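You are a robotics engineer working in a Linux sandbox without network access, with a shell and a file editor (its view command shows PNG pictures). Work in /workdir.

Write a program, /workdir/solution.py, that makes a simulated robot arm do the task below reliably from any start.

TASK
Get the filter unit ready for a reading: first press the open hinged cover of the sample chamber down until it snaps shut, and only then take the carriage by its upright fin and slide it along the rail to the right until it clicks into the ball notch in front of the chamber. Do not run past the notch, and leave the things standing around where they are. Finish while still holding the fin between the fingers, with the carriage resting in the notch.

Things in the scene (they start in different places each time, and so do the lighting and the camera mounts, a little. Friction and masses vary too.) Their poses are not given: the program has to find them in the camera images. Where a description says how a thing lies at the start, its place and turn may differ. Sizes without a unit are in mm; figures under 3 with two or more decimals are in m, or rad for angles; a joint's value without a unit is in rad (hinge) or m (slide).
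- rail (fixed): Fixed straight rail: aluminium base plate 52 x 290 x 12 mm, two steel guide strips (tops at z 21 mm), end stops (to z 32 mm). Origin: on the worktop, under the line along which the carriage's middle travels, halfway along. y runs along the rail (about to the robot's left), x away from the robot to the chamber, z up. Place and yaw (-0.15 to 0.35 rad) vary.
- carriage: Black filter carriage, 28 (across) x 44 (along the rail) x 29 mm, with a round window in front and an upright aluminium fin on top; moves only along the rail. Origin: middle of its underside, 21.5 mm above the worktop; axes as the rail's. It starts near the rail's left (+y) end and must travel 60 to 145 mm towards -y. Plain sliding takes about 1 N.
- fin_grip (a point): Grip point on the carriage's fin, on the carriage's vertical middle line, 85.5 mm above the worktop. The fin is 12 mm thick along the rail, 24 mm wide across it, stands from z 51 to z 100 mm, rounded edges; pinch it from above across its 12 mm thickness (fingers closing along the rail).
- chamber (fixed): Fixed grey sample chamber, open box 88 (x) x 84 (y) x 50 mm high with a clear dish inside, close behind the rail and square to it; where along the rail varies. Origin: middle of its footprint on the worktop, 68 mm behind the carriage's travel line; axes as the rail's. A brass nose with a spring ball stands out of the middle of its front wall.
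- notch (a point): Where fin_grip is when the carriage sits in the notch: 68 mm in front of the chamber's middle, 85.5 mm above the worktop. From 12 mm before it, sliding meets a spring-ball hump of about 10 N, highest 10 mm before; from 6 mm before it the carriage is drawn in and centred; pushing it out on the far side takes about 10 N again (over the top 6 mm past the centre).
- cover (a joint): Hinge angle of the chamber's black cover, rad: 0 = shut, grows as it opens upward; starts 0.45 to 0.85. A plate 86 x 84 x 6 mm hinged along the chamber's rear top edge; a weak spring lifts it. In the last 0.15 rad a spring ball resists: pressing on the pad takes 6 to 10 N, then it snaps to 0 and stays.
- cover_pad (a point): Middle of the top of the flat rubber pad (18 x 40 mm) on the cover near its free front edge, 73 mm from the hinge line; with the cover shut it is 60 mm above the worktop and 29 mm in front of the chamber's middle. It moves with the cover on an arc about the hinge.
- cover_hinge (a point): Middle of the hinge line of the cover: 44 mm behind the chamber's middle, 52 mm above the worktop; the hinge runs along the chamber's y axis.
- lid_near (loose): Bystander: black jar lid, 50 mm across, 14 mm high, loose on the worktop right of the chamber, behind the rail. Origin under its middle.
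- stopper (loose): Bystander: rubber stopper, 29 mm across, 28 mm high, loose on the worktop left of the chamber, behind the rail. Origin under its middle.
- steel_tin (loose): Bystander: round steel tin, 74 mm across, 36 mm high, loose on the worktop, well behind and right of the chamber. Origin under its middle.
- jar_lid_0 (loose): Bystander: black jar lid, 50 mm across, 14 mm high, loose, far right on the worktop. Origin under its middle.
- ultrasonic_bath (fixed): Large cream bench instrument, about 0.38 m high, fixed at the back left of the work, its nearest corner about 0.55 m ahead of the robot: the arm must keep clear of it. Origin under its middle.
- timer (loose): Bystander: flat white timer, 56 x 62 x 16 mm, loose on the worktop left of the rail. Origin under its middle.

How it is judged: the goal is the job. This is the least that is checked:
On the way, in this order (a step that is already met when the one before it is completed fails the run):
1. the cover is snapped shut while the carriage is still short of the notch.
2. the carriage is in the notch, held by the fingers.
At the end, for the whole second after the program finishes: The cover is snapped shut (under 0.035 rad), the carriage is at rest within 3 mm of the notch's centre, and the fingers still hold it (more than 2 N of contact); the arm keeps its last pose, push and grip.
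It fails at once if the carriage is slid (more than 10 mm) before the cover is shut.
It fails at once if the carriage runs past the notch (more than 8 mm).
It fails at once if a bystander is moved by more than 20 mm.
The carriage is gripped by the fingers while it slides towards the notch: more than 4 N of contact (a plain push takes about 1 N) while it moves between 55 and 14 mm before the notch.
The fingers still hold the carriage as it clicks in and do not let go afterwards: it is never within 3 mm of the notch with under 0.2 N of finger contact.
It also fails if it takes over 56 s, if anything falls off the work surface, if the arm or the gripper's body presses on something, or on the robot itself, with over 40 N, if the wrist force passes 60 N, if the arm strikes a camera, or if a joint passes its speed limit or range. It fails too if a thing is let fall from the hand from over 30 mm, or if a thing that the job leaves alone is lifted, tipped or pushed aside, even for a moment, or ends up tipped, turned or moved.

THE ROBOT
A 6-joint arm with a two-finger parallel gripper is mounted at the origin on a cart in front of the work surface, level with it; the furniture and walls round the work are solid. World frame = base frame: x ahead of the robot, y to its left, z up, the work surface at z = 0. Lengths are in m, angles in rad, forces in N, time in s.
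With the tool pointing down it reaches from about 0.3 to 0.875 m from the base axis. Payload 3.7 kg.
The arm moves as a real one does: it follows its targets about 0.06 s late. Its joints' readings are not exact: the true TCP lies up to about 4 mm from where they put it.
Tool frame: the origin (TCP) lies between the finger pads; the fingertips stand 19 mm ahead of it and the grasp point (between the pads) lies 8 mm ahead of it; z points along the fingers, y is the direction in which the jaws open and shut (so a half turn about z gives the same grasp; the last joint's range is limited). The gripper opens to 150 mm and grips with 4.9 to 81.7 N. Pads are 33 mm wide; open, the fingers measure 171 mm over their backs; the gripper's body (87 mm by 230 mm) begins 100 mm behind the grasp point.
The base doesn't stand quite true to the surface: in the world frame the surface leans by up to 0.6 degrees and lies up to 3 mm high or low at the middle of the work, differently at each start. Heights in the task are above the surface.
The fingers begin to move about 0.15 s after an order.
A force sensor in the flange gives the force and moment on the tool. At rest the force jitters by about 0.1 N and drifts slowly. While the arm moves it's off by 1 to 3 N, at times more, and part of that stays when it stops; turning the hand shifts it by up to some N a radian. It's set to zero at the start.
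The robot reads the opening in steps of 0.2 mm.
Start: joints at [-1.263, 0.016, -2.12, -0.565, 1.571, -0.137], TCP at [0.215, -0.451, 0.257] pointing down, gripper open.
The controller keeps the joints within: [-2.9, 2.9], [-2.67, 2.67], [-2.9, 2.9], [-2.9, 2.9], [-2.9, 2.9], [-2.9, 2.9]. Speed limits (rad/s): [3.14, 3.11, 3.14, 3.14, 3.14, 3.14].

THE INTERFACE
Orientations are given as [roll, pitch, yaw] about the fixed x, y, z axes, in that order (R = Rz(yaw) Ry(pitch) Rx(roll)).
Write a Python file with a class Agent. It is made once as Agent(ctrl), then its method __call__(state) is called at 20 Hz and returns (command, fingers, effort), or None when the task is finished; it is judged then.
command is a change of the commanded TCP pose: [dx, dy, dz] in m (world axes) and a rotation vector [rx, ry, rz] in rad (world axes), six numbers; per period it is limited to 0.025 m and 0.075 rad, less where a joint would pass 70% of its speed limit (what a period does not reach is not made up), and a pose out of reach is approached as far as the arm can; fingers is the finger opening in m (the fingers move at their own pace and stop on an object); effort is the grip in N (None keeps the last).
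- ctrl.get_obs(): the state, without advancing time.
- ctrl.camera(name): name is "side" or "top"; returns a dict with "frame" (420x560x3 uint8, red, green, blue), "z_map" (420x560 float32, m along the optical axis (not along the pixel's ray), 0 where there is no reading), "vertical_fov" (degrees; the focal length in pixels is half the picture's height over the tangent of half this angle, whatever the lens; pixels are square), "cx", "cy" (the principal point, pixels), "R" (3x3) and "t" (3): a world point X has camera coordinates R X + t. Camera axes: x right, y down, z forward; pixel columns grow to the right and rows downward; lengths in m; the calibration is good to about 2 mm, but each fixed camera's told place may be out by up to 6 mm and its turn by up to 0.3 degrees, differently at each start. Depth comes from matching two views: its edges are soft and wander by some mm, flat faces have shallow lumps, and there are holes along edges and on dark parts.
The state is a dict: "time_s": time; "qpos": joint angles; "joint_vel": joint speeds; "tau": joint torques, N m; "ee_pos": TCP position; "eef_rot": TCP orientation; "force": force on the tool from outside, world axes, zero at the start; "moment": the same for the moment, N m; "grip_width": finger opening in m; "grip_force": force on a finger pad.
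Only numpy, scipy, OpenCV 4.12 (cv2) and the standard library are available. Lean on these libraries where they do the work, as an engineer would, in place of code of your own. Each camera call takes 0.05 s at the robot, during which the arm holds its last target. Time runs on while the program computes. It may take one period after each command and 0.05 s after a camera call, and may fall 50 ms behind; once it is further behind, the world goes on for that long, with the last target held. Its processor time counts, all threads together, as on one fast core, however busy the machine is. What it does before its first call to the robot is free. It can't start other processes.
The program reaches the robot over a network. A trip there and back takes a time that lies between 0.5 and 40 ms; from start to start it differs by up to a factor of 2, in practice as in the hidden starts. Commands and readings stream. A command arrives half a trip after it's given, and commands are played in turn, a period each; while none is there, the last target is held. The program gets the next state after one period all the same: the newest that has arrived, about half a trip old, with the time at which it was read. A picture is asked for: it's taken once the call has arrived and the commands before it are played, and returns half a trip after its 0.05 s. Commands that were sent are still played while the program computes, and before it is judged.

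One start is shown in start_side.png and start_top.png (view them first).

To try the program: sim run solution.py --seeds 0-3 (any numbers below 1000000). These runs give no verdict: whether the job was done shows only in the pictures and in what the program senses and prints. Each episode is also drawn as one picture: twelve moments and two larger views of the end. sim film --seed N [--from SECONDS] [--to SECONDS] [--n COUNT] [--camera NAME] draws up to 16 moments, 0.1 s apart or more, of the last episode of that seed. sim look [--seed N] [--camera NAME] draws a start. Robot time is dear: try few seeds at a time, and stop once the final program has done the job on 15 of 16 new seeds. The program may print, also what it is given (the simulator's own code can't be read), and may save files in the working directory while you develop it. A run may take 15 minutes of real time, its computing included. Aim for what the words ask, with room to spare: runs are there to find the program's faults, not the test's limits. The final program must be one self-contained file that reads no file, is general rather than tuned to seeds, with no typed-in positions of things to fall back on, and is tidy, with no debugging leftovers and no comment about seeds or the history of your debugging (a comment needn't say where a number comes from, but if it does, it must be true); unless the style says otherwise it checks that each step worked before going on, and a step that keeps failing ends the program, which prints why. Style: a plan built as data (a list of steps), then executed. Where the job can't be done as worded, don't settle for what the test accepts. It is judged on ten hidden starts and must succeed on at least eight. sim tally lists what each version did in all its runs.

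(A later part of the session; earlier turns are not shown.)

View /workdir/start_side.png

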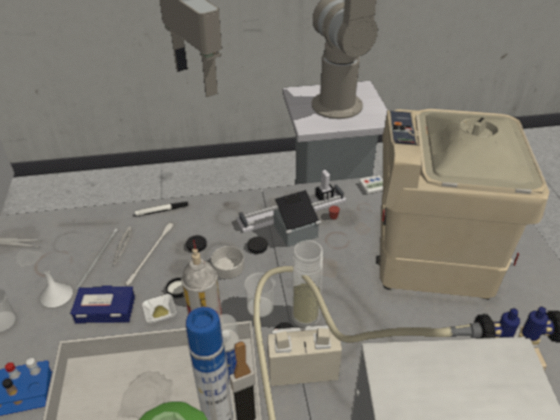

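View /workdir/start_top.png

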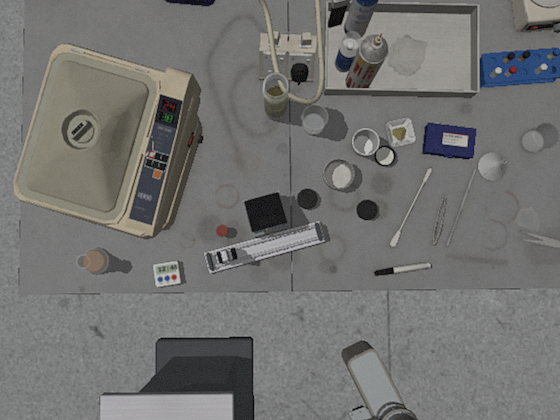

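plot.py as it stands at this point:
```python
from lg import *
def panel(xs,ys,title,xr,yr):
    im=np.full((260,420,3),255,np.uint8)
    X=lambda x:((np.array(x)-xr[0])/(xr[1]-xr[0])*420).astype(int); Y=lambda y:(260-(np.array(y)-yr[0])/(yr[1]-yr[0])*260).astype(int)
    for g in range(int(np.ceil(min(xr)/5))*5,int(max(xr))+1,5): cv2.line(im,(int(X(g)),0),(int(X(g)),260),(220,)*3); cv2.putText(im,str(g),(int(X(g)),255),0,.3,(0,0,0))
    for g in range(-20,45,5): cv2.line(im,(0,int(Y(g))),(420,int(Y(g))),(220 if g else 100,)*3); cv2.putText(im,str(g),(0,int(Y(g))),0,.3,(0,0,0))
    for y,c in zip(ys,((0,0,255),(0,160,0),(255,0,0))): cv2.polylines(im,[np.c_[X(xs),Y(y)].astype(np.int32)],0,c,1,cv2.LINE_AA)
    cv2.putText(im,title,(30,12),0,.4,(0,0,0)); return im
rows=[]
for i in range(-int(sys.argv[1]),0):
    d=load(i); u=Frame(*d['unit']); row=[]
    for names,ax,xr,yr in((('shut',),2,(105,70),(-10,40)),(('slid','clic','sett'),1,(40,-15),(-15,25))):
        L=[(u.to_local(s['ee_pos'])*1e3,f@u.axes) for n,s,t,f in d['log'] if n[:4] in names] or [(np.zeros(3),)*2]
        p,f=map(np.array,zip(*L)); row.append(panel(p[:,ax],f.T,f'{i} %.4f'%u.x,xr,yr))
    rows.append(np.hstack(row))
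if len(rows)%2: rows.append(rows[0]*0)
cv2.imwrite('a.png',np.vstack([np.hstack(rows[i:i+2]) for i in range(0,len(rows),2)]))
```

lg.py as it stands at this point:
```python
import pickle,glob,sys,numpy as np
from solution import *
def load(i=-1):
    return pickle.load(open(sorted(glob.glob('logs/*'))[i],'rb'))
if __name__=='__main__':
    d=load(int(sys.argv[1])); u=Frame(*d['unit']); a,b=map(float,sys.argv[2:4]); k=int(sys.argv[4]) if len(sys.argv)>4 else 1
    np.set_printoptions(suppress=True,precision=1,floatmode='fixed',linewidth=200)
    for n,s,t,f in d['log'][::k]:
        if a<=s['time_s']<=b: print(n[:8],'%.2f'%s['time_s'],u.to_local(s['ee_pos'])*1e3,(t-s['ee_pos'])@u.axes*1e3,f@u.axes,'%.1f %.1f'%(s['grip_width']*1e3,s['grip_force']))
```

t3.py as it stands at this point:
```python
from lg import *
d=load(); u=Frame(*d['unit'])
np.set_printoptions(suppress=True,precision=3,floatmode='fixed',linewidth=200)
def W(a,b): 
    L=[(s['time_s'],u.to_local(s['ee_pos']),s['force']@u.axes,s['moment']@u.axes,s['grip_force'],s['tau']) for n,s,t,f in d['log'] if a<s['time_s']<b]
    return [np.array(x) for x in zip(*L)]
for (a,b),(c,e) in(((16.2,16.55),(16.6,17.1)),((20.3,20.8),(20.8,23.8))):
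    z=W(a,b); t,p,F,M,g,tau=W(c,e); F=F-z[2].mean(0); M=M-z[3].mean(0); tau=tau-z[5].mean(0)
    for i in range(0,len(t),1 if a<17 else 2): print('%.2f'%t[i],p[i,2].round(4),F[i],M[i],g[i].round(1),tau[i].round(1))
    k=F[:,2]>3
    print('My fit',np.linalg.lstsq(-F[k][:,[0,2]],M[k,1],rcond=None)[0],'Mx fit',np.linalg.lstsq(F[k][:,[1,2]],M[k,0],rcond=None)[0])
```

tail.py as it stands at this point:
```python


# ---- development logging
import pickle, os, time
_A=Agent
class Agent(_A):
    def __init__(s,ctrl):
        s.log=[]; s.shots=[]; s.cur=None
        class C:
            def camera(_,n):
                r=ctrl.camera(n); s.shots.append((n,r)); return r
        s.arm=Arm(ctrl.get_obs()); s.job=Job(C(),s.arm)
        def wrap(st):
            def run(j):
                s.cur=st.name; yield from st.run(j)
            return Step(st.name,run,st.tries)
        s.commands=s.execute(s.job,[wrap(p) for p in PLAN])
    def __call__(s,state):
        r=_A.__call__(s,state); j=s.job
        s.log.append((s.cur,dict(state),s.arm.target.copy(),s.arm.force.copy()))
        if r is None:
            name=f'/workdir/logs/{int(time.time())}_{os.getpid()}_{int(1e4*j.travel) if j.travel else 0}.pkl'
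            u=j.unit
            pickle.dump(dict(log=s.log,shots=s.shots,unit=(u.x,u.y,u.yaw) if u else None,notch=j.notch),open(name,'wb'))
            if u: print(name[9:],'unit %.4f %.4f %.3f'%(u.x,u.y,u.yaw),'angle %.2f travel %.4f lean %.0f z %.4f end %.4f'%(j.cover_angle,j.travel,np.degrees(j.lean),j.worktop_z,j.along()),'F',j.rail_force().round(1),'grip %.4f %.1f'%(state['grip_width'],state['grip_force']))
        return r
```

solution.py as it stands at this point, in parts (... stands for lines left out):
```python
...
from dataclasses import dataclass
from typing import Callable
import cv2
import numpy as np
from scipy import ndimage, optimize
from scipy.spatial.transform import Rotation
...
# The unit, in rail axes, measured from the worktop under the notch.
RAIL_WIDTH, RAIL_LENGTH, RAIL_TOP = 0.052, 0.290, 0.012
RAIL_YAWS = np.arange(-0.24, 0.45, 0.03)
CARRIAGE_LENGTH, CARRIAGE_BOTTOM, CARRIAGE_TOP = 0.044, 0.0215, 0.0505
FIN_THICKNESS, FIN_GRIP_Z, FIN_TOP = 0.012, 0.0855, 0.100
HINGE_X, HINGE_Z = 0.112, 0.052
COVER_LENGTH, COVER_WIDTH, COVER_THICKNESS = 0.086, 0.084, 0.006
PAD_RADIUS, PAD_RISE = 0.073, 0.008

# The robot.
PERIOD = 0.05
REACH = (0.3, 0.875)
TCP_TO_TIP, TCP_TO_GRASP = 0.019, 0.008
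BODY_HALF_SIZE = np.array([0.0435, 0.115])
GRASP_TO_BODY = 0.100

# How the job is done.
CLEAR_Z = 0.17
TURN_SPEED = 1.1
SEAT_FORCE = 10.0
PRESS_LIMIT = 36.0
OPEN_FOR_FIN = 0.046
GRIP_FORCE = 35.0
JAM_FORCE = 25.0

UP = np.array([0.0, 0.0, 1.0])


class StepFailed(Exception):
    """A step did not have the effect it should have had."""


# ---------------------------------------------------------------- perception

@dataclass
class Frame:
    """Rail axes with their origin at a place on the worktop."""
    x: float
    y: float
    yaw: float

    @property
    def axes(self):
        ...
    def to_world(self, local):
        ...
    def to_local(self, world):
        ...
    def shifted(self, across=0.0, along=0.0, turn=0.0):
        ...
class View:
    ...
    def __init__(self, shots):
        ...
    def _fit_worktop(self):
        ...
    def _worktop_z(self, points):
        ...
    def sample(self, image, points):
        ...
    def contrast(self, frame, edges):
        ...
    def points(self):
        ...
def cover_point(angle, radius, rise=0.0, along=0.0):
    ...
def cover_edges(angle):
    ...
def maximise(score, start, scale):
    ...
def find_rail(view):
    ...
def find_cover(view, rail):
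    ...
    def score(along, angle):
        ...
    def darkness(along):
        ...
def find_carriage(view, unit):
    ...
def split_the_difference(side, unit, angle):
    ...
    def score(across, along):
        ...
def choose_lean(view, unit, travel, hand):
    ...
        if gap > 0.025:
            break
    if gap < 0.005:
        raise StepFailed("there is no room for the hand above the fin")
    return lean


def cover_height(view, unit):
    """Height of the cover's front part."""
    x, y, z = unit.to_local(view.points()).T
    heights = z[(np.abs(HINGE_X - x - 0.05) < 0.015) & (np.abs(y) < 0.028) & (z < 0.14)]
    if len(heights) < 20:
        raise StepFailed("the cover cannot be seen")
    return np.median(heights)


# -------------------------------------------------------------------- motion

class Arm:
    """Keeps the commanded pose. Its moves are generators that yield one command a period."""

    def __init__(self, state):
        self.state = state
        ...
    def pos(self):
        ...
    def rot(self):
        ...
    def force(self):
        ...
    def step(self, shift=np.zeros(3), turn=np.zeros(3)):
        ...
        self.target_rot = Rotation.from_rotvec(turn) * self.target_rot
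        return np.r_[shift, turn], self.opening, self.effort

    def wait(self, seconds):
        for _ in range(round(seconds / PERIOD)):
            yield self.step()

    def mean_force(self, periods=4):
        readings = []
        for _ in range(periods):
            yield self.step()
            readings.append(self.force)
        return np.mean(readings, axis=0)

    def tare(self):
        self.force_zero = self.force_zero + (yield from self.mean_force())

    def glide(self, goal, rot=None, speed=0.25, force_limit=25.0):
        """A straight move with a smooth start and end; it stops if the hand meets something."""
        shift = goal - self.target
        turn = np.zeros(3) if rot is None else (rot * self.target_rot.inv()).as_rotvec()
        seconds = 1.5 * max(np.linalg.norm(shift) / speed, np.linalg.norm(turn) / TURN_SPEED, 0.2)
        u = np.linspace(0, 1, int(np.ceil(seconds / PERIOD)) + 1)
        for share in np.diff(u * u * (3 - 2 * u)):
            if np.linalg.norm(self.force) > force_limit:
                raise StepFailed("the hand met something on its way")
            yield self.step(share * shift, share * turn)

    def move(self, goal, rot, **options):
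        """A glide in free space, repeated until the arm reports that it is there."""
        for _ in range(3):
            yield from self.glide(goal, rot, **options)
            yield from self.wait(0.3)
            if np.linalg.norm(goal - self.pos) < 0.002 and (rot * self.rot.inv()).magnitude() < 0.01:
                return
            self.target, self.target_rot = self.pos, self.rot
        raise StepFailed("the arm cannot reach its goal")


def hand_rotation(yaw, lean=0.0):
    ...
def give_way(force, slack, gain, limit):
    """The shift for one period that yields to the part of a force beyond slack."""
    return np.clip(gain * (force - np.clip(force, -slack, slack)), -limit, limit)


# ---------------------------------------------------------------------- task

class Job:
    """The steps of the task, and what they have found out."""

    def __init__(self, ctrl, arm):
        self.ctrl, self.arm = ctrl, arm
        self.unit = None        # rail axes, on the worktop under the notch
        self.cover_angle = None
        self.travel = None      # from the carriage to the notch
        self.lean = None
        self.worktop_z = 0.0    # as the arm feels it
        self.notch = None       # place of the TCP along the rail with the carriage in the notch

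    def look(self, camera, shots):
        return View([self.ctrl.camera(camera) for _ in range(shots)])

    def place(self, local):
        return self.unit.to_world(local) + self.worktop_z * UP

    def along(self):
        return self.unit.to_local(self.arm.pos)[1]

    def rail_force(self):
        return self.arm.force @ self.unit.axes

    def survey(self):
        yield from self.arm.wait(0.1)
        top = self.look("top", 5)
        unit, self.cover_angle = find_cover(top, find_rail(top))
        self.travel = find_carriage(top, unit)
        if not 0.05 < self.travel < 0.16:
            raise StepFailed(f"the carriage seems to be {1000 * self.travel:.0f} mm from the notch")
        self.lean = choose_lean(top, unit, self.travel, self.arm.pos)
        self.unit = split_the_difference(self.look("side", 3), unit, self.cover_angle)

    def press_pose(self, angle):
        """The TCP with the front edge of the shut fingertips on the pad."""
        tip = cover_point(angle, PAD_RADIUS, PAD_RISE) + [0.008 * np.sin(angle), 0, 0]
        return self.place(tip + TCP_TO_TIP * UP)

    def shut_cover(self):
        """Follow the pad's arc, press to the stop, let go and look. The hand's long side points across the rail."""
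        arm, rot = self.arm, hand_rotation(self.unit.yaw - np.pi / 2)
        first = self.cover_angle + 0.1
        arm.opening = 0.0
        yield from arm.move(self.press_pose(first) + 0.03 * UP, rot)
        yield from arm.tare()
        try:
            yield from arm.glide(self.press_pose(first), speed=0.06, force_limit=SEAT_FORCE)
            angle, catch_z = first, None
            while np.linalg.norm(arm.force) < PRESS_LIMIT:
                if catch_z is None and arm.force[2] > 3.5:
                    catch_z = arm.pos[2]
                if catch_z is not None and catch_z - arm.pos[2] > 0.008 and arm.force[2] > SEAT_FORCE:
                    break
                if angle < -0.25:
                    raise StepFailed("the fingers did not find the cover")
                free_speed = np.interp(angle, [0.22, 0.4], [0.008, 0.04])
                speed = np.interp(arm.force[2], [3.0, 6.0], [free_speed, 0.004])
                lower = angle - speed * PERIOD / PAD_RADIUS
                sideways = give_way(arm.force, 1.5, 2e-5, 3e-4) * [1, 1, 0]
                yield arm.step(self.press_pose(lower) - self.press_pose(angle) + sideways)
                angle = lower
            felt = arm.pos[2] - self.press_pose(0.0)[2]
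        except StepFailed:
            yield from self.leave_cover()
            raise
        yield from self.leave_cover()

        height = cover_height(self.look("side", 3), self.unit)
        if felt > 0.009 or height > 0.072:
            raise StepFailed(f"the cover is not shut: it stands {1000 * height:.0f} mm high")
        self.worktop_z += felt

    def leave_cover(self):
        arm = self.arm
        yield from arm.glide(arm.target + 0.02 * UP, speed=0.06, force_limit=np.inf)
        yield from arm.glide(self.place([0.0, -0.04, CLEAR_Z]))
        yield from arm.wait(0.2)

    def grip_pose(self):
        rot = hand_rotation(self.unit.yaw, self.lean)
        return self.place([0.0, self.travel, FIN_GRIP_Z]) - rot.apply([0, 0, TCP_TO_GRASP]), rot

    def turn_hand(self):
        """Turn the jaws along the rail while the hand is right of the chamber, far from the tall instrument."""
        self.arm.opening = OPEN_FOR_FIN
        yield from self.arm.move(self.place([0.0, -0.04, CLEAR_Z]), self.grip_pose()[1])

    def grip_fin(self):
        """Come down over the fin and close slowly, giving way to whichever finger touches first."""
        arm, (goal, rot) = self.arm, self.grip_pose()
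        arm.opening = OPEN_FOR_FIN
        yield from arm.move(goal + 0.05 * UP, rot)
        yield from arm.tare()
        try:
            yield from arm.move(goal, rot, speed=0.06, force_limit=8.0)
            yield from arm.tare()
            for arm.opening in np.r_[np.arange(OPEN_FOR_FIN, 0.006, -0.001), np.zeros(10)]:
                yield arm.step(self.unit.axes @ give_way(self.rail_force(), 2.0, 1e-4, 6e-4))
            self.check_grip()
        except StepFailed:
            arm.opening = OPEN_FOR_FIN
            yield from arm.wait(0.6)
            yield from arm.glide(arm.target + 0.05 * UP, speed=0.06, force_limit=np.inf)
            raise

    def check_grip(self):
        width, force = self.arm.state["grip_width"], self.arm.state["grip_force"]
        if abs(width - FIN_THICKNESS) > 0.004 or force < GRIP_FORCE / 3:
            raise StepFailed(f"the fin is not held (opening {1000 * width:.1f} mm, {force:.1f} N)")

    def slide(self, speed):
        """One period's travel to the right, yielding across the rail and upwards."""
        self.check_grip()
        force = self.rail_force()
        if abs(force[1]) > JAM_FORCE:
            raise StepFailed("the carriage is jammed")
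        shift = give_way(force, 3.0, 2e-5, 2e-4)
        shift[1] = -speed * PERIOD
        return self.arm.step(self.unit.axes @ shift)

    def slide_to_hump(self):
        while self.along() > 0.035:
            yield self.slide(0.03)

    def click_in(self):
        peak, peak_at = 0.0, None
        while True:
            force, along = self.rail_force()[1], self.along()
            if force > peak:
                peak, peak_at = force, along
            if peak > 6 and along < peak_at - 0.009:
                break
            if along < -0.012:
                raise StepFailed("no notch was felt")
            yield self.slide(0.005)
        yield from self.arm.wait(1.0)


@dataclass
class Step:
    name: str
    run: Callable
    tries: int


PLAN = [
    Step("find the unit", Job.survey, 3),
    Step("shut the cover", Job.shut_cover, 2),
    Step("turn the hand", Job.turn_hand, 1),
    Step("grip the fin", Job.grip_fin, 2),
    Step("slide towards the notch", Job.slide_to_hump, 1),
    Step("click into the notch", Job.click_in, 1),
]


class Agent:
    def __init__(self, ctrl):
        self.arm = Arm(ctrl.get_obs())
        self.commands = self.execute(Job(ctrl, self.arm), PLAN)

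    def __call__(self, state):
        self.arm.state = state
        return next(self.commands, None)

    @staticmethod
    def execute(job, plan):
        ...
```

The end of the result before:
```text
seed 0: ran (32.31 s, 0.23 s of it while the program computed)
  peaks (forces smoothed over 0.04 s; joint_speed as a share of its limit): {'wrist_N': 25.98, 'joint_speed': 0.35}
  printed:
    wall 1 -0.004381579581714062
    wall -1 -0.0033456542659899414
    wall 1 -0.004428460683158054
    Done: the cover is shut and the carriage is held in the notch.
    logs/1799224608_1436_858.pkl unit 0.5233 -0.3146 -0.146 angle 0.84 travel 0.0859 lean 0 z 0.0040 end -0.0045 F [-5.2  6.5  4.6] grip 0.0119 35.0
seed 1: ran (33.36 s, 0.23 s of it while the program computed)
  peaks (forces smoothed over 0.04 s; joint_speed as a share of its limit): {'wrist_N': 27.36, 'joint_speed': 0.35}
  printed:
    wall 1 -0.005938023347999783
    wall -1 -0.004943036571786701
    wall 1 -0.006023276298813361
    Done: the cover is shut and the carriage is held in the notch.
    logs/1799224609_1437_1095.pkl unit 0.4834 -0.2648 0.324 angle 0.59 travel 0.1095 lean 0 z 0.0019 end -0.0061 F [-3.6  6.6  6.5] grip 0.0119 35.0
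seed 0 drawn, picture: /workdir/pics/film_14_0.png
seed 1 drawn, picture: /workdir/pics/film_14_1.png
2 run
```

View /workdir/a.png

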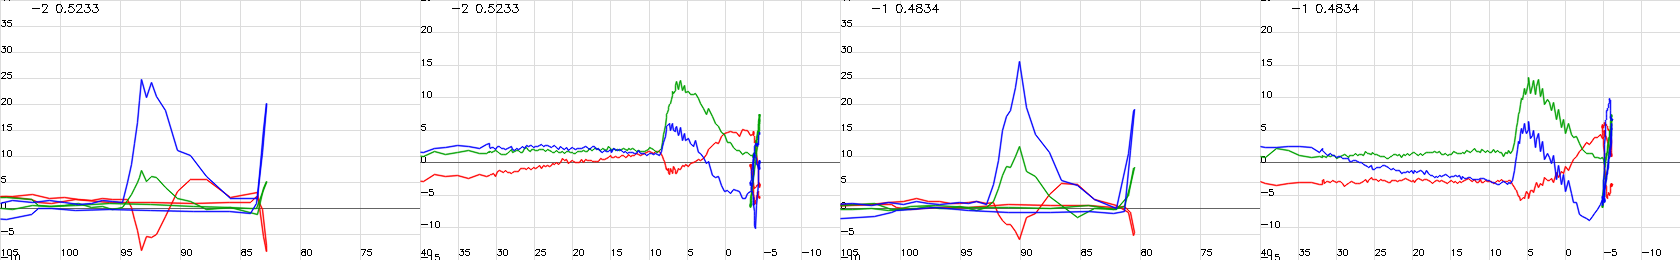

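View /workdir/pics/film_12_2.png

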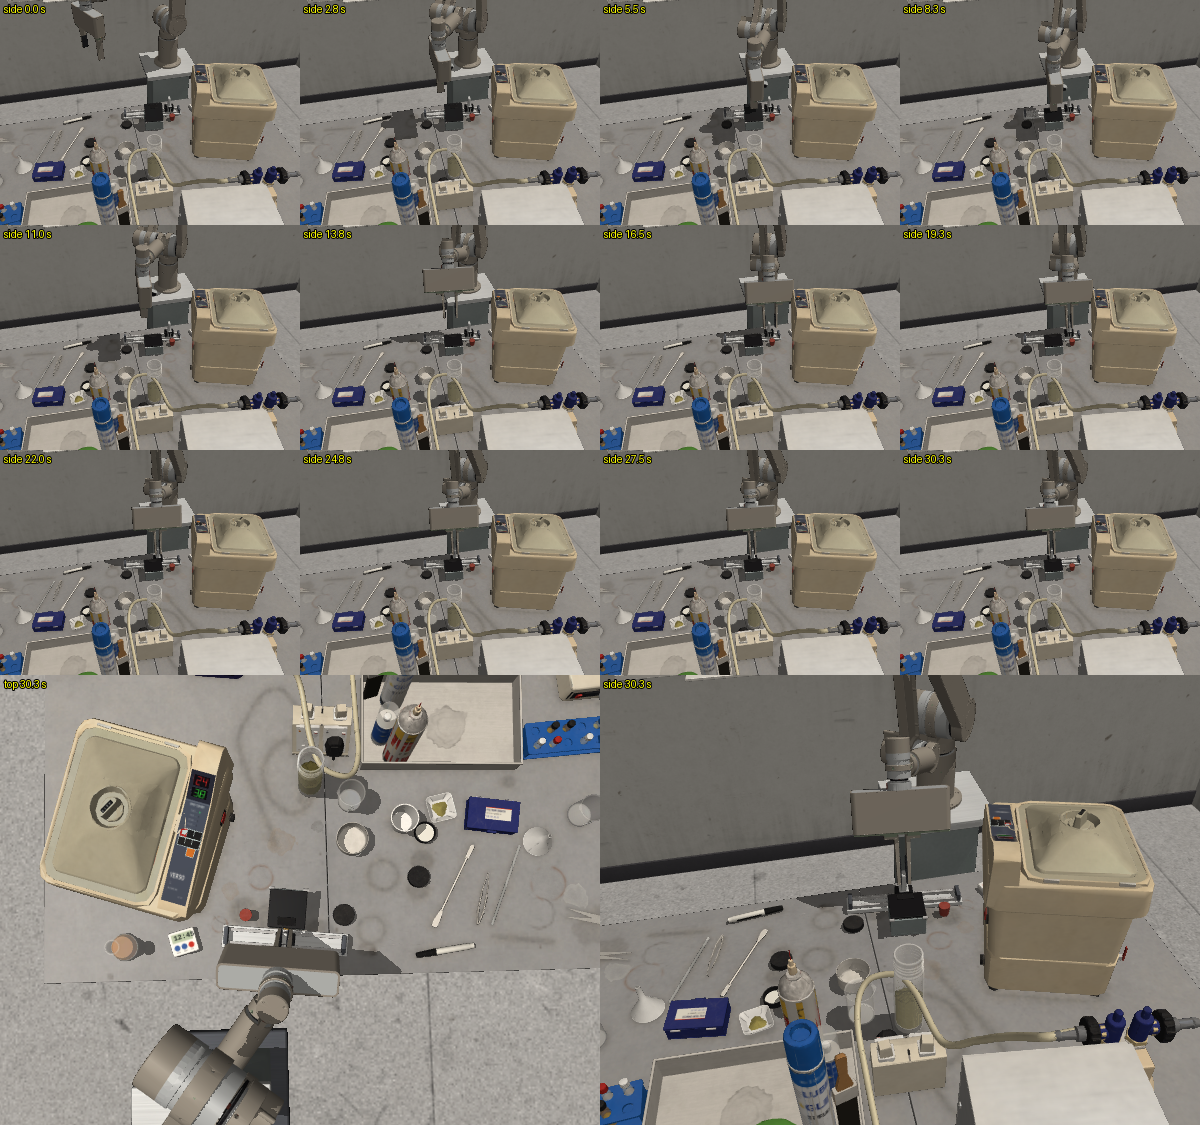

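```bash
cd /workdir; python3 - <<'E'
s=open('solution.py').read()
a=s.index("def cover_height("); b=s.index("# -------------------------------------------------------------------- motion")
s=s[:a]+s[b:]
a=s.index("    def shut_cover(self):"); b=s.index("    def grip_pose(self):")
s=s[:a]+'''    def shut_cover(self):
        """Press the cover shut, with the hand's long side across the rail, away from the tall instrument."""
        arm, start = self.arm, self.cover_angle + 0.1
        above = self.press_pose(start) + 0.03 * UP
        arm.opening = 0.0
        yield from arm.move(above, hand_rotation(self.unit.yaw - np.pi / 2))
        yield from arm.tare()
        try:
            yield from arm.glide(self.press_pose(start), speed=0.06, force_limit=SEAT_FORCE)
            yield from self.press_along_arc(start)
        except StepFailed:
            yield from arm.lift(above[2] - arm.target[2])
            raise
        self.worktop_z = arm.pos[2] - self.press_pose(0.0)[2]

    def press_along_arc(self, angle):
        """Follow the pad through the catch to the stop, yielding sideways so that the rubber does not bind."""
        arm, catch_z, sunk, released = self.arm, None, 0.0, False
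        while np.linalg.norm(arm.force) < PRESS_LIMIT and not (released and arm.force[2] > SEAT_FORCE):
            if angle < -0.25:
                raise StepFailed("the fingers did not find the cover")
            if catch_z is None and angle < 0.4 and arm.force[2] > TOUCH_FORCE:
                catch_z = arm.pos[2]
            if catch_z is not None:
                sunk = catch_z - arm.pos[2]
                released = released or (sunk > SNAP_TRAVEL and arm.force[2] < TOUCH_FORCE)
            free_speed = np.interp(angle, [0.25, 0.42], [0.008, 0.04])
            speed = np.interp(arm.force[2], [3.0, 6.0], [free_speed, 0.005])
            lower = angle - speed * PERIOD / PAD_RADIUS
            sideways = give_way(arm.force, 1.5, 2e-5, 3e-4) * [1, 1, 0]
            yield arm.step(self.press_pose(lower) - self.press_pose(angle) + sideways)
            angle = lower
        if sunk < SNAP_TRAVEL:
            raise StepFailed(f"the cover did not snap under {PRESS_LIMIT:.0f} N")

    def confirm_shut(self):
        """Let go, then touch the pad again: it must still be down at the stop."""
        arm, stop = self.arm, self.press_pose(0.0)[2]
        yield from arm.lift(stop + 0.012 - arm.target[2])
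        yield from arm.tare()
        while arm.force[2] < TOUCH_FORCE and arm.pos[2] > stop - 0.004:
            yield arm.step(-0.007 * PERIOD * UP)
        error = arm.pos[2] - stop
        yield from arm.lift(0.02)
        if abs(error) > 0.003:
            raise StepFailed(f"the pad is {1000 * error:+.0f} mm from where it was pressed to")

'''+s[b:]
s=s.replace('''        self.arm.opening = OPEN_FOR_FIN
        yield from self.arm.move(self.place([0.0, -0.04, CLEAR_Z]), self.grip_pose()[1])
''','''        spot = self.place([0.0, -0.04, CLEAR_Z])
        yield from self.arm.glide(spot)
        self.arm.opening = OPEN_FOR_FIN
        yield from self.arm.move(spot, self.grip_pose()[1])
''')
s=s.replace("speed=0.06, force_limit=8.0","speed=0.035, force_limit=8.0")
s=s.replace("yield from arm.glide(arm.target + 0.05 * UP, speed=0.06, force_limit=np.inf)","yield from arm.lift(goal[2] + 0.05 - arm.target[2])")
s=s.replace('''    def move(self, goal''','''    def lift(self, height):
        """Rise out of a contact, whatever its force."""
        yield from self.glide(self.target + height * UP, speed=0.06, force_limit=np.inf)
        yield from self.wait(0.2)

    def move(self, goal''')
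a=s.index("    def slide(self, speed):"); b=s.index("@dataclass\nclass Step")
s=s[:a]+'''    def slide(self, speed):
        """One period's travel to the right, yielding across the rail and vertically."""
        self.check_grip()
        force = self.rail_force()
        if abs(force[1]) > JAM_FORCE:
            raise StepFailed("the carriage is jammed")
        shift = give_way(force, 2.5, 2e-5, 2e-4)
        shift[1] = -speed * PERIOD
        return self.arm.step(self.unit.axes @ shift)

    def slide_until(self, speed, resistance, limit, what):
        """Slide until the carriage resists this much more than in plain sliding; return the place."""
        way = np.sign(speed)
        while way * (self.rail_force()[1] - self.drag) < resistance:
            if way * (limit - self.along()) > 0:
                raise StepFailed(f"{what} was not felt")
            yield self.slide(speed)
        return self.along()

    def slide_near_notch(self):
        """Stop well short of the hump, noting what plain sliding feels like."""
        drags = []
        while self.along() > 0.036:
            yield self.slide(0.025)
            drags.append(self.rail_force()[1])
        for _ in range(10):
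            yield self.slide(CREEP_SPEED)
            drags.append(self.rail_force()[1])
        self.drag = np.median(drags[-15:])

    def click_in(self):
        """Climb the hump, then creep on until the notch's far side is felt."""
        self.hump = yield from self.slide_until(CREEP_SPEED, 4.0, -0.006, "the hump")
        while self.along() > self.hump - HUMP_TO_NOTCH + 0.002:
            yield self.slide(CREEP_SPEED)
        limit = self.hump - HUMP_TO_NOTCH - 0.0025
        self.far_side = yield from self.slide_until(FEEL_SPEED, 4.0, limit, "the notch's far side")

    def centre(self):
        """Feel the notch's near side as well, then rest between the two."""
        near_side = yield from self.slide_until(-FEEL_SPEED, 6.0, self.far_side + 0.0035, "the notch's near side")
        middle = (near_side + self.far_side) / 2
        for _ in range(30):
            yield self.slide(np.clip(3.0 * (self.along() - middle), -FEEL_SPEED, FEEL_SPEED))
        yield from self.arm.wait(0.3)
        self.check_grip()
        if abs(self.along() - middle) > 0.001:
            raise StepFailed("the carriage did not come to rest in the notch")


'''+s[b:]
s=s.replace('''    Step("turn the hand"''','''    Step("confirm that the cover stays shut", Job.confirm_shut, 2),
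    Step("turn the hand"''')
s=s.replace("Job.slide_to_hump","Job.slide_near_notch").replace('''Job.click_in, 1),
''','''Job.click_in, 1),
    Step("centre the carriage in the notch", Job.centre, 1),
''')
s=s.replace('''        self.notch = None       # place of the TCP along the rail with the carriage in the notch
''','''        self.drag = None        # force reading along the rail in plain sliding
        self.far_side = None    # place along the rail where the notch's far side was felt
''')
s=s.replace("self.hump","hump")
s=s.replace("SEAT_FORCE = 10.0\nPRESS_LIMIT = 36.0","TOUCH_FORCE, SEAT_FORCE, PRESS_LIMIT = 4.5, 10.0, 37.0").replace("OPEN_FOR_FIN = 0.046","OPEN_FOR_FIN = 0.050")
s=s.replace("JAM_FORCE = 25.0\n","JAM_FORCE = 25.0\nCREEP_SPEED, FEEL_SPEED = 0.006, 0.003\n")
s=s.replace("PAD_RADIUS, PAD_RISE = 0.073, 0.008\n","""PAD_RADIUS, PAD_RISE = 0.073, 0.008
SNAP_TRAVEL = 0.0065    # the pad sinks more than this between meeting the catch and the stop
HUMP_TO_NOTCH = 0.0115  # from where the hump is felt, just after its foot, to the notch's middle
""")
s=s.replace('''    def mean_force(self, periods=4):
        readings = []
        for _ in range(periods):
            yield self.step()
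            readings.append(self.force)
        return np.mean(readings, axis=0)

    def tare(self):
        self.force_zero = self.force_zero + (yield from self.mean_force())
''','''    def tare(self):
        readings = []
        for _ in range(4):
            yield self.step()
            readings.append(self.state["force"])
        self.force_zero = np.mean(readings, axis=0)
''')
open('solution.py','w').write(s)
t=open('tail.py').read().replace(",notch=j.notch","").replace("            if u: print(","""            pk=lambda k:max([np.linalg.norm(f) for n,_,_,f in s.log if n[:4]==k] or [0])
            print('peaks',{k:round(float(pk(k)),1) for k in('shut','conf','turn','grip','slid','clic','cent')})
            if u: print(""")
open('tail.py','w').write(t)
E
sed -i "s/'sett'/'cent'/" plot.py; cat solution.py tail.py > dev.py; sim run dev.py --seeds 10-15; python3 plot.py 6
```

View /workdir/a.png

```text
seed 10: ran (31.14 s, 0.25 s of it while the program computed)
  peaks (forces smoothed over 0.04 s; joint_speed as a share of its limit): {'wrist_N': 27.69, 'joint_speed': 0.42}
  printed:
    'grip the fin' failed (try 1 of 2): the arm cannot reach its goal
    'grip the fin' failed (try 2 of 2): the arm cannot reach its goal
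    Stopping: could not grip the fin.
    peaks {'shut': 27.7, 'conf': 13.2, 'turn': 4.2, 'grip': 5.8, 'slid': 0.0, 'clic': 0.0, 'cent': 0.0}
    logs/1799224742_1504_1140.pkl unit 0.5472 -0.2550 -0.076 angle 0.57 travel 0.1141 lean 50 z 0.0032 end 0.1103 F [-0.2  0.1 -0.6] grip 0.0499 0.0
seed 11: ran (33.78 s, 0.23 s of it while the program computed)
  peaks (forces smoothed over 0.04 s; joint_speed as a share of its limit): {'wrist_N': 27.24, 'joint_speed': 0.35}
  printed:
    Done: the cover is shut and the carriage is held in the notch.
    peaks {'shut': 27.3, 'conf': 13.5, 'turn': 4.4, 'grip': 5.0, 'slid': 4.5, 'clic': 13.3, 'cent': 10.0}
    logs/1799224746_1506_690.pkl unit 0.5151 -0.3105 -0.136 angle 0.77 travel 0.0690 lean 0 z -0.0006 end 0.0010 F [-4.3 -0.9  4.6] grip 0.0119 35.0
seed 12: ran (35.82 s, 0.22 s of it while the program computed)
  peaks (forces smoothed over 0.04 s; joint_speed as a share of its limit): {'wrist_N': 27.86, 'joint_speed': 0.35}
  printed:
    Done: the cover is shut and the carriage is held in the notch.
    peaks {'shut': 27.9, 'conf': 14.9, 'turn': 3.6, 'grip': 4.9, 'slid': 7.1, 'clic': 17.6, 'cent': 9.9}
    logs/1799224745_1505_1196.pkl unit 0.4605 -0.2751 -0.065 angle 0.68 travel 0.1196 lean 5 z 0.0027 end -0.0028 F [-3.5 -0.6  4.6] grip 0.0119 35.0
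seed 13: ran (34.03 s, 0.23 s of it while the program computed)
  peaks (forces smoothed over 0.04 s; joint_speed as a share of its limit): {'wrist_N': 25.32, 'joint_speed': 0.35}
  printed:
    Done: the cover is shut and the carriage is held in the notch.
    peaks {'shut': 25.8, 'conf': 12.3, 'turn': 6.2, 'grip': 7.9, 'slid': 2.8, 'clic': 14.1, 'cent': 10.4}
    logs/1799224744_1508_779.pkl unit 0.5054 -0.3210 -0.022 angle 0.71 travel 0.0780 lean 0 z 0.0020 end -0.0027 F [-3.7 -1.8  7.5] grip 0.0119 35.0
seed 14: ran (34.73 s, 0.22 s of it while the program computed)
  peaks (forces smoothed over 0.04 s; joint_speed as a share of its limit): {'wrist_N': 22.92, 'joint_speed': 0.35}
  printed:
    Done: the cover is shut and the carriage is held in the notch.
    peaks {'shut': 23.1, 'conf': 13.7, 'turn': 2.1, 'grip': 3.8, 'slid': 5.5, 'clic': 14.6, 'cent': 10.9}
    logs/1799224764_1536_989.pkl unit 0.4989 -0.2836 0.283 angle 0.61 travel 0.0990 lean 0 z 0.0017 end -0.0027 F [-2.6  0.2  5.2] grip 0.0119 34.9
seed 15: ran (36.73 s, 0.19 s of it while the program computed)
  peaks (forces smoothed over 0.04 s; joint_speed as a share of its limit): {'wrist_N': 27.39, 'joint_speed': 0.35}
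  printed:
    Done: the cover is shut and the carriage is held in the notch.
    peaks {'shut': 28.1, 'conf': 13.0, 'turn': 4.2, 'grip': 6.4, 'slid': 5.6, 'clic': 14.0, 'cent': 11.0}
    logs/1799224767_1544_1143.pkl unit 0.5162 -0.3077 -0.125 angle 0.66 travel 0.1143 lean 0 z -0.0012 end -0.0052 F [-4.3 -2.2  6. ] grip 0.0119 35.0
seed 10 drawn, picture: /workdir/pics/film_20_10.png
seed 11 drawn, picture: /workdir/pics/film_20_11.png
seed 12 drawn, picture: /workdir/pics/film_20_12.png
seed 13 drawn, picture: /workdir/pics/film_20_13.png
seed 14 drawn, picture: /workdir/pics/film_20_14.png
seed 15 drawn, picture: /workdir/pics/film_20_15.png
6 run
```

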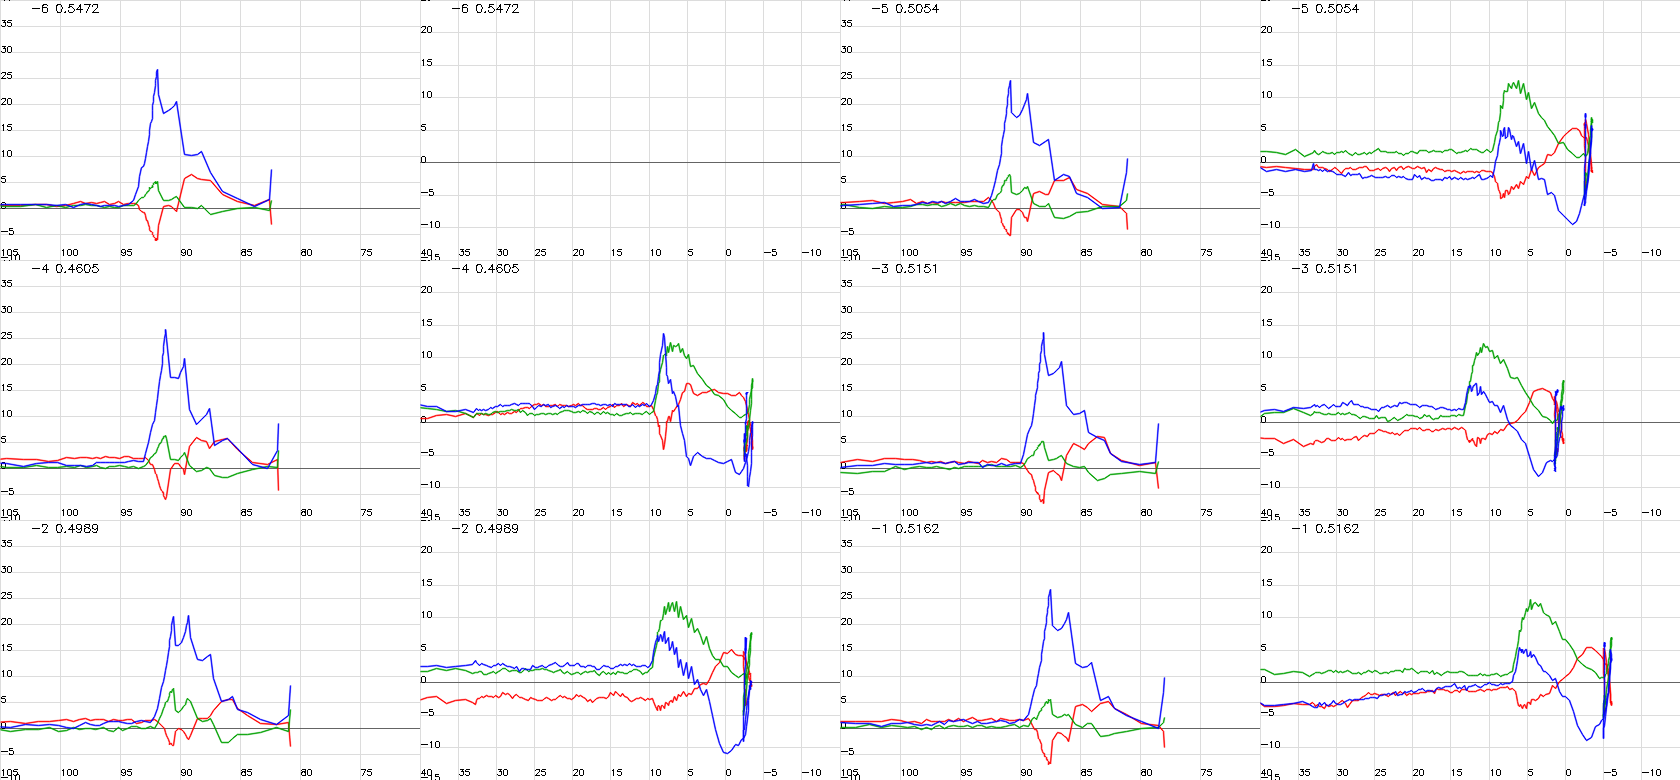

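View /workdir/pics/film_20_10.png

```bash
cd /workdir; cat > t3.py <<'E'
from lg import *
d=load(-6); u=Frame(*d['unit'])
np.set_printoptions(suppress=True,precision=3,floatmode='fixed',linewidth=200)
for n,s,t,f in d['log'][::6]:
    if n[:4] in('turn','grip'): print(n[:4],'%.2f'%s['time_s'],u.to_local(s['ee_pos']),u.to_local(t),s['qpos'],s['eef_rot'],f.round(1))
top=View([r for _,r in d['shots'][:5]]); u0,a0=find_cover(top,find_rail(top))
p=u0.to_local(top.points()); p=p[(p[:,2]>.15)&(p[:,0]>-.1)&(p[:,0]<.12)&(p[:,1]>0)]
for x in np.arange(-.05,.1,.01):
    q=p[abs(p[:,0]-x)<.005]
    if len(q): print(round(x,2),np.sort(q[:,1])[:3]-.114, q[np.argsort(q[:,1])[:3],2])
E
python3 t3.py
```

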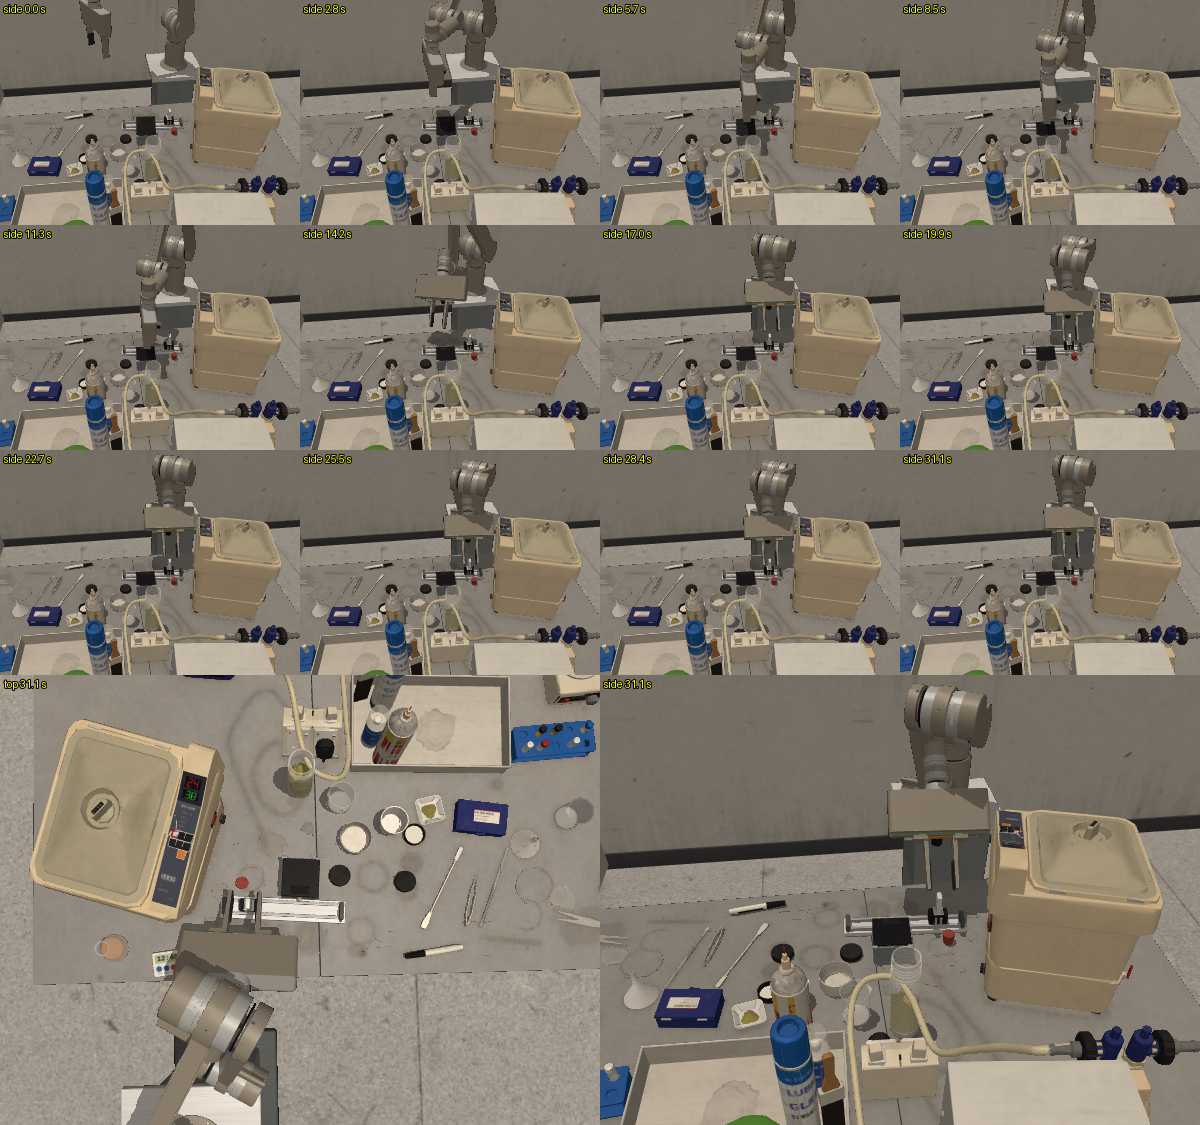

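```text
turn 12.22 [ 0.029 -0.007  0.116] [ 0.017 -0.022  0.142] [-0.538  0.544 -1.925 -0.893  1.570  1.106] [ 3.136  0.002 -1.645] [ 1.600 -0.400 -0.500]
turn 12.52 [ 0.002 -0.038  0.171] [-0.000 -0.040  0.173] [-0.603  0.415 -1.922 -0.770  1.570  1.045] [-3.139 -0.002 -1.648] [-1.300 -0.400  1.400]
turn 12.82 [ 0.000 -0.040  0.173] [-0.000 -0.040  0.173] [-0.605  0.408 -1.943 -0.804  1.565  1.005] [-3.126 -0.018 -1.610] [0.300 0.400 0.600]
turn 13.12 [ 0.000 -0.040  0.173] [-0.000 -0.040  0.173] [-0.599  0.410 -2.037 -0.992  1.550  0.867] [-3.066 -0.091 -1.470] [-0.400  0.100  0.700]
turn 13.42 [ 0.000 -0.039  0.174] [-0.000 -0.040  0.173] [-0.599  0.445 -2.168 -1.303  1.554  0.642] [-2.996 -0.218 -1.259] [-0.500 -1.000  0.100]
turn 13.72 [ 0.000 -0.039  0.173] [-0.000 -0.040  0.173] [-0.622  0.540 -2.291 -1.686  1.611  0.359] [-2.947 -0.384 -1.010] [-0.400 -1.500  0.100]
turn 14.02 [ 0.000 -0.039  0.173] [-0.000 -0.040  0.173] [-0.673  0.682 -2.366 -2.048  1.734  0.057] [-2.943 -0.561 -0.740] [-0.400 -2.000 -1.700]
turn 14.32 [ 0.000 -0.039  0.172] [-0.000 -0.040  0.173] [-0.741  0.815 -2.389 -2.297  1.896 -0.220] [-2.994 -0.716 -0.464] [ 0.400 -1.500 -0.100]
turn 14.62 [-0.000 -0.039  0.172] [-0.000 -0.040  0.173] [-0.800  0.900 -2.384 -2.415  2.043 -0.432] [-3.076 -0.821 -0.221] [ 1.600 -3.100 -1.500]
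turn 14.92 [-0.000 -0.039  0.172] [-0.000 -0.040  0.173] [-0.830  0.933 -2.375 -2.449  2.120 -0.539] [-3.135 -0.869 -0.085] [ 1.400 -3.300 -1.100]
grip 15.22 [ 0.000 -0.040  0.173] [-0.000 -0.039  0.173] [-0.832  0.934 -2.374 -2.451  2.124 -0.544] [-3.140 -0.873 -0.077] [ 1.600 -3.100 -0.600]
grip 15.52 [-0.001 -0.020  0.172] [-0.002  0.007  0.164] [-0.799  0.961 -2.397 -2.524  2.101 -0.513] [ 3.136 -0.878 -0.074] [ 2.100 -4.700 -0.800]
grip 15.82 [-0.003  0.048  0.158] [-0.005  0.078  0.151] [-0.672  1.063 -2.457 -2.732  2.015 -0.410] [ 3.139 -0.876 -0.076] [ 2.600 -4.300 -0.800]
grip 16.12 [-0.006  0.107  0.146] [-0.006  0.114  0.144] [-0.543  1.151 -2.482 -2.879  1.925 -0.314] [ 3.142 -0.874 -0.074] [ 2.200 -3.400 -0.400]
grip 16.42 [-0.006  0.114  0.144] [-0.006  0.114  0.144] [-0.526  1.161 -2.484 -2.896  1.911 -0.301] [ 3.141 -0.874 -0.076] [ 2.200 -3.600 -0.300]
grip 16.72 [-0.006  0.114  0.144] [-0.006  0.114  0.144] [-0.527  1.161 -2.484 -2.896  1.911 -0.301] [ 3.141 -0.874 -0.077] [-0.200  0.000  0.100]
grip 17.02 [-0.006  0.114  0.143] [-0.006  0.114  0.139] [-0.527  1.166 -2.482 -2.899  1.911 -0.301] [ 3.141 -0.874 -0.077] [-0.200  0.200  0.500]
grip 17.32 [-0.004  0.113  0.136] [-0.006  0.114  0.131] [-0.526  1.182 -2.468 -2.899  1.910 -0.301] [-3.141 -0.872 -0.077] [-0.700  0.100  0.400]
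grip 17.62 [-0.002  0.112  0.128] [-0.006  0.114  0.121] [-0.525  1.203 -2.450 -2.899  1.910 -0.301] [-3.140 -0.869 -0.077] [-0.600 -0.100 -0.200]
grip 17.92 [0.000 0.112 0.118] [-0.006  0.114  0.111] [-0.524  1.226 -2.430 -2.899  1.910 -0.302] [-3.139 -0.867 -0.076] [ 0.000 -0.700 -0.100]
grip 18.22 [0.002 0.111 0.109] [-0.006  0.114  0.102] [-0.524  1.248 -2.410 -2.899  1.909 -0.302] [-3.139 -0.865 -0.076] [ 0.200 -0.300  0.100]
grip 18.52 [0.004 0.110 0.102] [-0.006  0.114  0.096] [-0.523  1.265 -2.394 -2.899  1.909 -0.303] [-3.138 -0.863 -0.076] [-0.500 -0.200  0.200]
grip 18.82 [0.005 0.110 0.098] [-0.006  0.114  0.094] [-0.523  1.274 -2.387 -2.900  1.909 -0.303] [-3.137 -0.862 -0.076] [-0.600  0.000  0.400]
grip 19.12 [0.005 0.110 0.098] [0.004 0.110 0.098] [-0.523  1.275 -2.386 -2.900  1.909 -0.303] [-3.137 -0.862 -0.076] [-0.600 -0.200  0.600]
grip 19.42 [0.005 0.110 0.098] [-0.003  0.113  0.095] [-0.523  1.275 -2.386 -2.900  1.909 -0.303] [-3.138 -0.862 -0.076] [-0.800 -0.400  0.700]
grip 19.72 [0.005 0.110 0.097] [-0.006  0.114  0.094] [-0.523  1.277 -2.385 -2.900  1.909 -0.303] [-3.138 -0.862 -0.076] [-0.500 -0.300  0.400]
grip 20.02 [0.005 0.110 0.097] [0.004 0.111 0.097] [-0.523  1.277 -2.385 -2.900  1.909 -0.303] [-3.138 -0.862 -0.076] [-0.800 -0.200  0.200]
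grip 20.32 [0.005 0.110 0.097] [-0.004  0.113  0.095] [-0.523  1.277 -2.385 -2.900  1.909 -0.303] [-3.138 -0.862 -0.076] [-0.600 -0.300  0.300]
grip 20.62 [0.005 0.110 0.097] [-0.006  0.114  0.094] [-0.523  1.277 -2.385 -2.900  1.909 -0.303] [-3.138 -0.862 -0.076] [-0.800 -0.300  0.400]
grip 20.92 [0.005 0.110 0.097] [0.005 0.110 0.097] [-0.523  1.277 -2.385 -2.900  1.909 -0.303] [-3.138 -0.862 -0.076] [-1.000 -0.400  0.200]
grip 21.22 [0.005 0.110 0.097] [0.005 0.110 0.097] [-0.523  1.277 -2.385 -2.900  1.909 -0.303] [-3.138 -0.862 -0.076] [-0.500 -0.200  0.300]
grip 21.52 [0.005 0.110 0.097] [0.005 0.110 0.099] [-0.523  1.277 -2.385 -2.900  1.909 -0.303] [-3.138 -0.862 -0.076] [-0.700 -0.200  0.400]
grip 21.82 [0.005 0.110 0.106] [0.005 0.110 0.112] [-0.523  1.252 -2.399 -2.891  1.909 -0.303] [-3.139 -0.863 -0.075] [-0.500 -0.300 -1.200]
grip 22.12 [0.005 0.110 0.123] [0.005 0.110 0.129] [-0.523  1.199 -2.426 -2.864  1.909 -0.303] [-3.138 -0.863 -0.075] [-0.000 -0.500 -0.200]
grip 22.42 [0.005 0.110 0.138] [0.005 0.110 0.142] [-0.523  1.147 -2.449 -2.835  1.909 -0.303] [-3.138 -0.862 -0.075] [ 0.000 -0.000 -0.400]
grip 22.72 [0.005 0.110 0.144] [0.005 0.110 0.144] [-0.523  1.126 -2.457 -2.822  1.909 -0.303] [-3.138 -0.862 -0.075] [-0.400  0.200 -0.600]
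grip 23.02 [0.002 0.111 0.145] [-0.004  0.113  0.144] [-0.523  1.134 -2.464 -2.842  1.909 -0.302] [-3.141 -0.867 -0.074] [0.500 0.100 0.100]
grip 23.32 [-0.007  0.114  0.142] [-0.006  0.114  0.144] [-0.525  1.163 -2.485 -2.895  1.910 -0.301] [-3.139 -0.869 -0.078] [-0.000 -0.300 -0.000]
grip 23.62 [-0.006  0.114  0.144] [-0.006  0.114  0.144] [-0.526  1.162 -2.485 -2.895  1.910 -0.301] [-3.141 -0.872 -0.077] [-0.000 -0.200  0.100]
grip 23.92 [-0.006  0.114  0.144] [-0.006  0.114  0.141] [-0.526  1.162 -2.483 -2.897  1.910 -0.301] [ 3.140 -0.875 -0.075] [ 0.100  0.200 -0.100]
grip 24.22 [-0.005  0.113  0.138] [-0.006  0.114  0.134] [-0.526  1.177 -2.473 -2.899  1.910 -0.301] [-3.141 -0.872 -0.077] [-0.200  0.200  0.300]
grip 24.52 [-0.003  0.113  0.130] [-0.006  0.114  0.125] [-0.526  1.196 -2.457 -2.899  1.910 -0.301] [-3.140 -0.870 -0.077] [-0.300 -0.700  0.400]
grip 24.82 [-0.001  0.112  0.121] [-0.006  0.114  0.115] [-0.525  1.219 -2.437 -2.899  1.910 -0.302] [-3.139 -0.867 -0.077] [-0.300  0.200  0.700]
grip 25.12 [0.002 0.111 0.112] [-0.006  0.114  0.105] [-0.524  1.242 -2.416 -2.899  1.909 -0.302] [-3.139 -0.865 -0.076] [-0.500  0.700  0.100]
grip 25.42 [0.003 0.111 0.104] [-0.006  0.114  0.097] [-0.523  1.261 -2.399 -2.899  1.909 -0.303] [-3.138 -0.863 -0.076] [-0.600  0.100  0.400]
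grip 25.72 [0.004 0.110 0.099] [-0.006  0.114  0.094] [-0.523  1.273 -2.388 -2.900  1.909 -0.303] [-3.137 -0.861 -0.076] [-0.900  0.000  0.300]
grip 26.02 [0.004 0.110 0.098] [-0.006  0.114  0.094] [-0.523  1.275 -2.387 -2.900  1.909 -0.303] [-3.137 -0.861 -0.076] [-0.700  0.400  0.300]
grip 26.32 [0.004 0.110 0.098] [-0.000  0.112  0.096] [-0.523  1.275 -2.387 -2.900  1.909 -0.303] [-3.137 -0.861 -0.076] [-0.900  0.100  0.200]
grip 26.62 [0.005 0.110 0.098] [-0.006  0.114  0.094] [-0.523  1.276 -2.385 -2.900  1.909 -0.303] [-3.138 -0.862 -0.076] [-0.300  0.100  0.200]
grip 26.92 [0.005 0.110 0.097] [-0.006  0.114  0.094] [-0.523  1.277 -2.385 -2.900  1.909 -0.303] [-3.138 -0.862 -0.076] [-0.400  0.200  0.200]
grip 27.22 [0.005 0.110 0.097] [-0.001  0.112  0.095] [-0.523  1.277 -2.385 -2.900  1.909 -0.303] [-3.138 -0.862 -0.076] [-0.400 -0.000  0.100]
grip 27.52 [0.005 0.110 0.097] [-0.006  0.114  0.094] [-0.523  1.277 -2.385 -2.900  1.909 -0.303] [-3.138 -0.862 -0.076] [-0.500  0.400  0.400]
grip 27.82 [0.005 0.110 0.097] [0.005 0.110 0.097] [-0.523  1.277 -2.385 -2.900  1.909 -0.303] [-3.137 -0.861 -0.076] [-0.200  0.200  0.300]
grip 28.12 [0.005 0.110 0.097] [0.005 0.110 0.097] [-0.523  1.277 -2.385 -2.900  1.909 -0.303] [-3.137 -0.861 -0.076] [-0.400  0.000  0.400]
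grip 28.42 [0.005 0.110 0.097] [0.005 0.110 0.098] [-0.523  1.277 -2.385 -2.900  1.909 -0.303] [-3.137 -0.862 -0.076] [-0.200  0.100  0.400]
grip 28.72 [0.005 0.110 0.102] [0.005 0.110 0.107] [-0.523  1.266 -2.391 -2.899  1.909 -0.303] [-3.140 -0.865 -0.074] [-0.600  0.600 -0.800]
grip 29.02 [0.005 0.110 0.117] [0.005 0.110 0.124] [-0.523  1.217 -2.417 -2.874  1.909 -0.303] [-3.138 -0.863 -0.075] [-0.300  0.100 -1.100]
grip 29.32 [0.005 0.110 0.134] [0.005 0.110 0.139] [-0.523  1.162 -2.443 -2.844  1.909 -0.303] [-3.138 -0.863 -0.075] [-1.000  0.200 -0.600]
grip 29.62 [0.005 0.110 0.144] [0.005 0.110 0.144] [-0.523  1.127 -2.457 -2.823  1.909 -0.303] [-3.138 -0.862 -0.075] [-0.300  0.100 -0.200]
-0.05 [0.138 0.140 0.141] [0.243 0.241 0.194]
-0.04 [0.115 0.116 0.116] [0.281 0.274 0.263]
-0.03 [0.111 0.111 0.111] [0.274 0.261 0.282]
-0.02 [0.109 0.109 0.110] [0.264 0.252 0.239]
-0.01 [0.108 0.108 0.108] [0.264 0.251 0.285]
0.0 [0.104 0.104 0.104] [0.265 0.285 0.262]
0.01 [0.100 0.100 0.100] [0.292 0.279 0.267]
0.02 [0.095 0.096 0.096] [0.289 0.275 0.283]
0.03 [0.092 0.092 0.093] [0.298 0.285 0.272]
0.04 [0.089 0.090 0.090] [0.284 0.293 0.279]
0.05 [0.088 0.088 0.088] [0.274 0.285 0.296]
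0.06 [0.086 0.086 0.086] [0.277 0.287 0.284]
0.07 [0.084 0.084 0.084] [0.280 0.291 0.266]
0.08 [0.081 0.081 0.081] [0.288 0.273 0.285]
0.09 [0.078 0.078 0.078] [0.299 0.286 0.284]
0.1 [0.074 0.074 0.075] [0.300 0.286 0.284]
```

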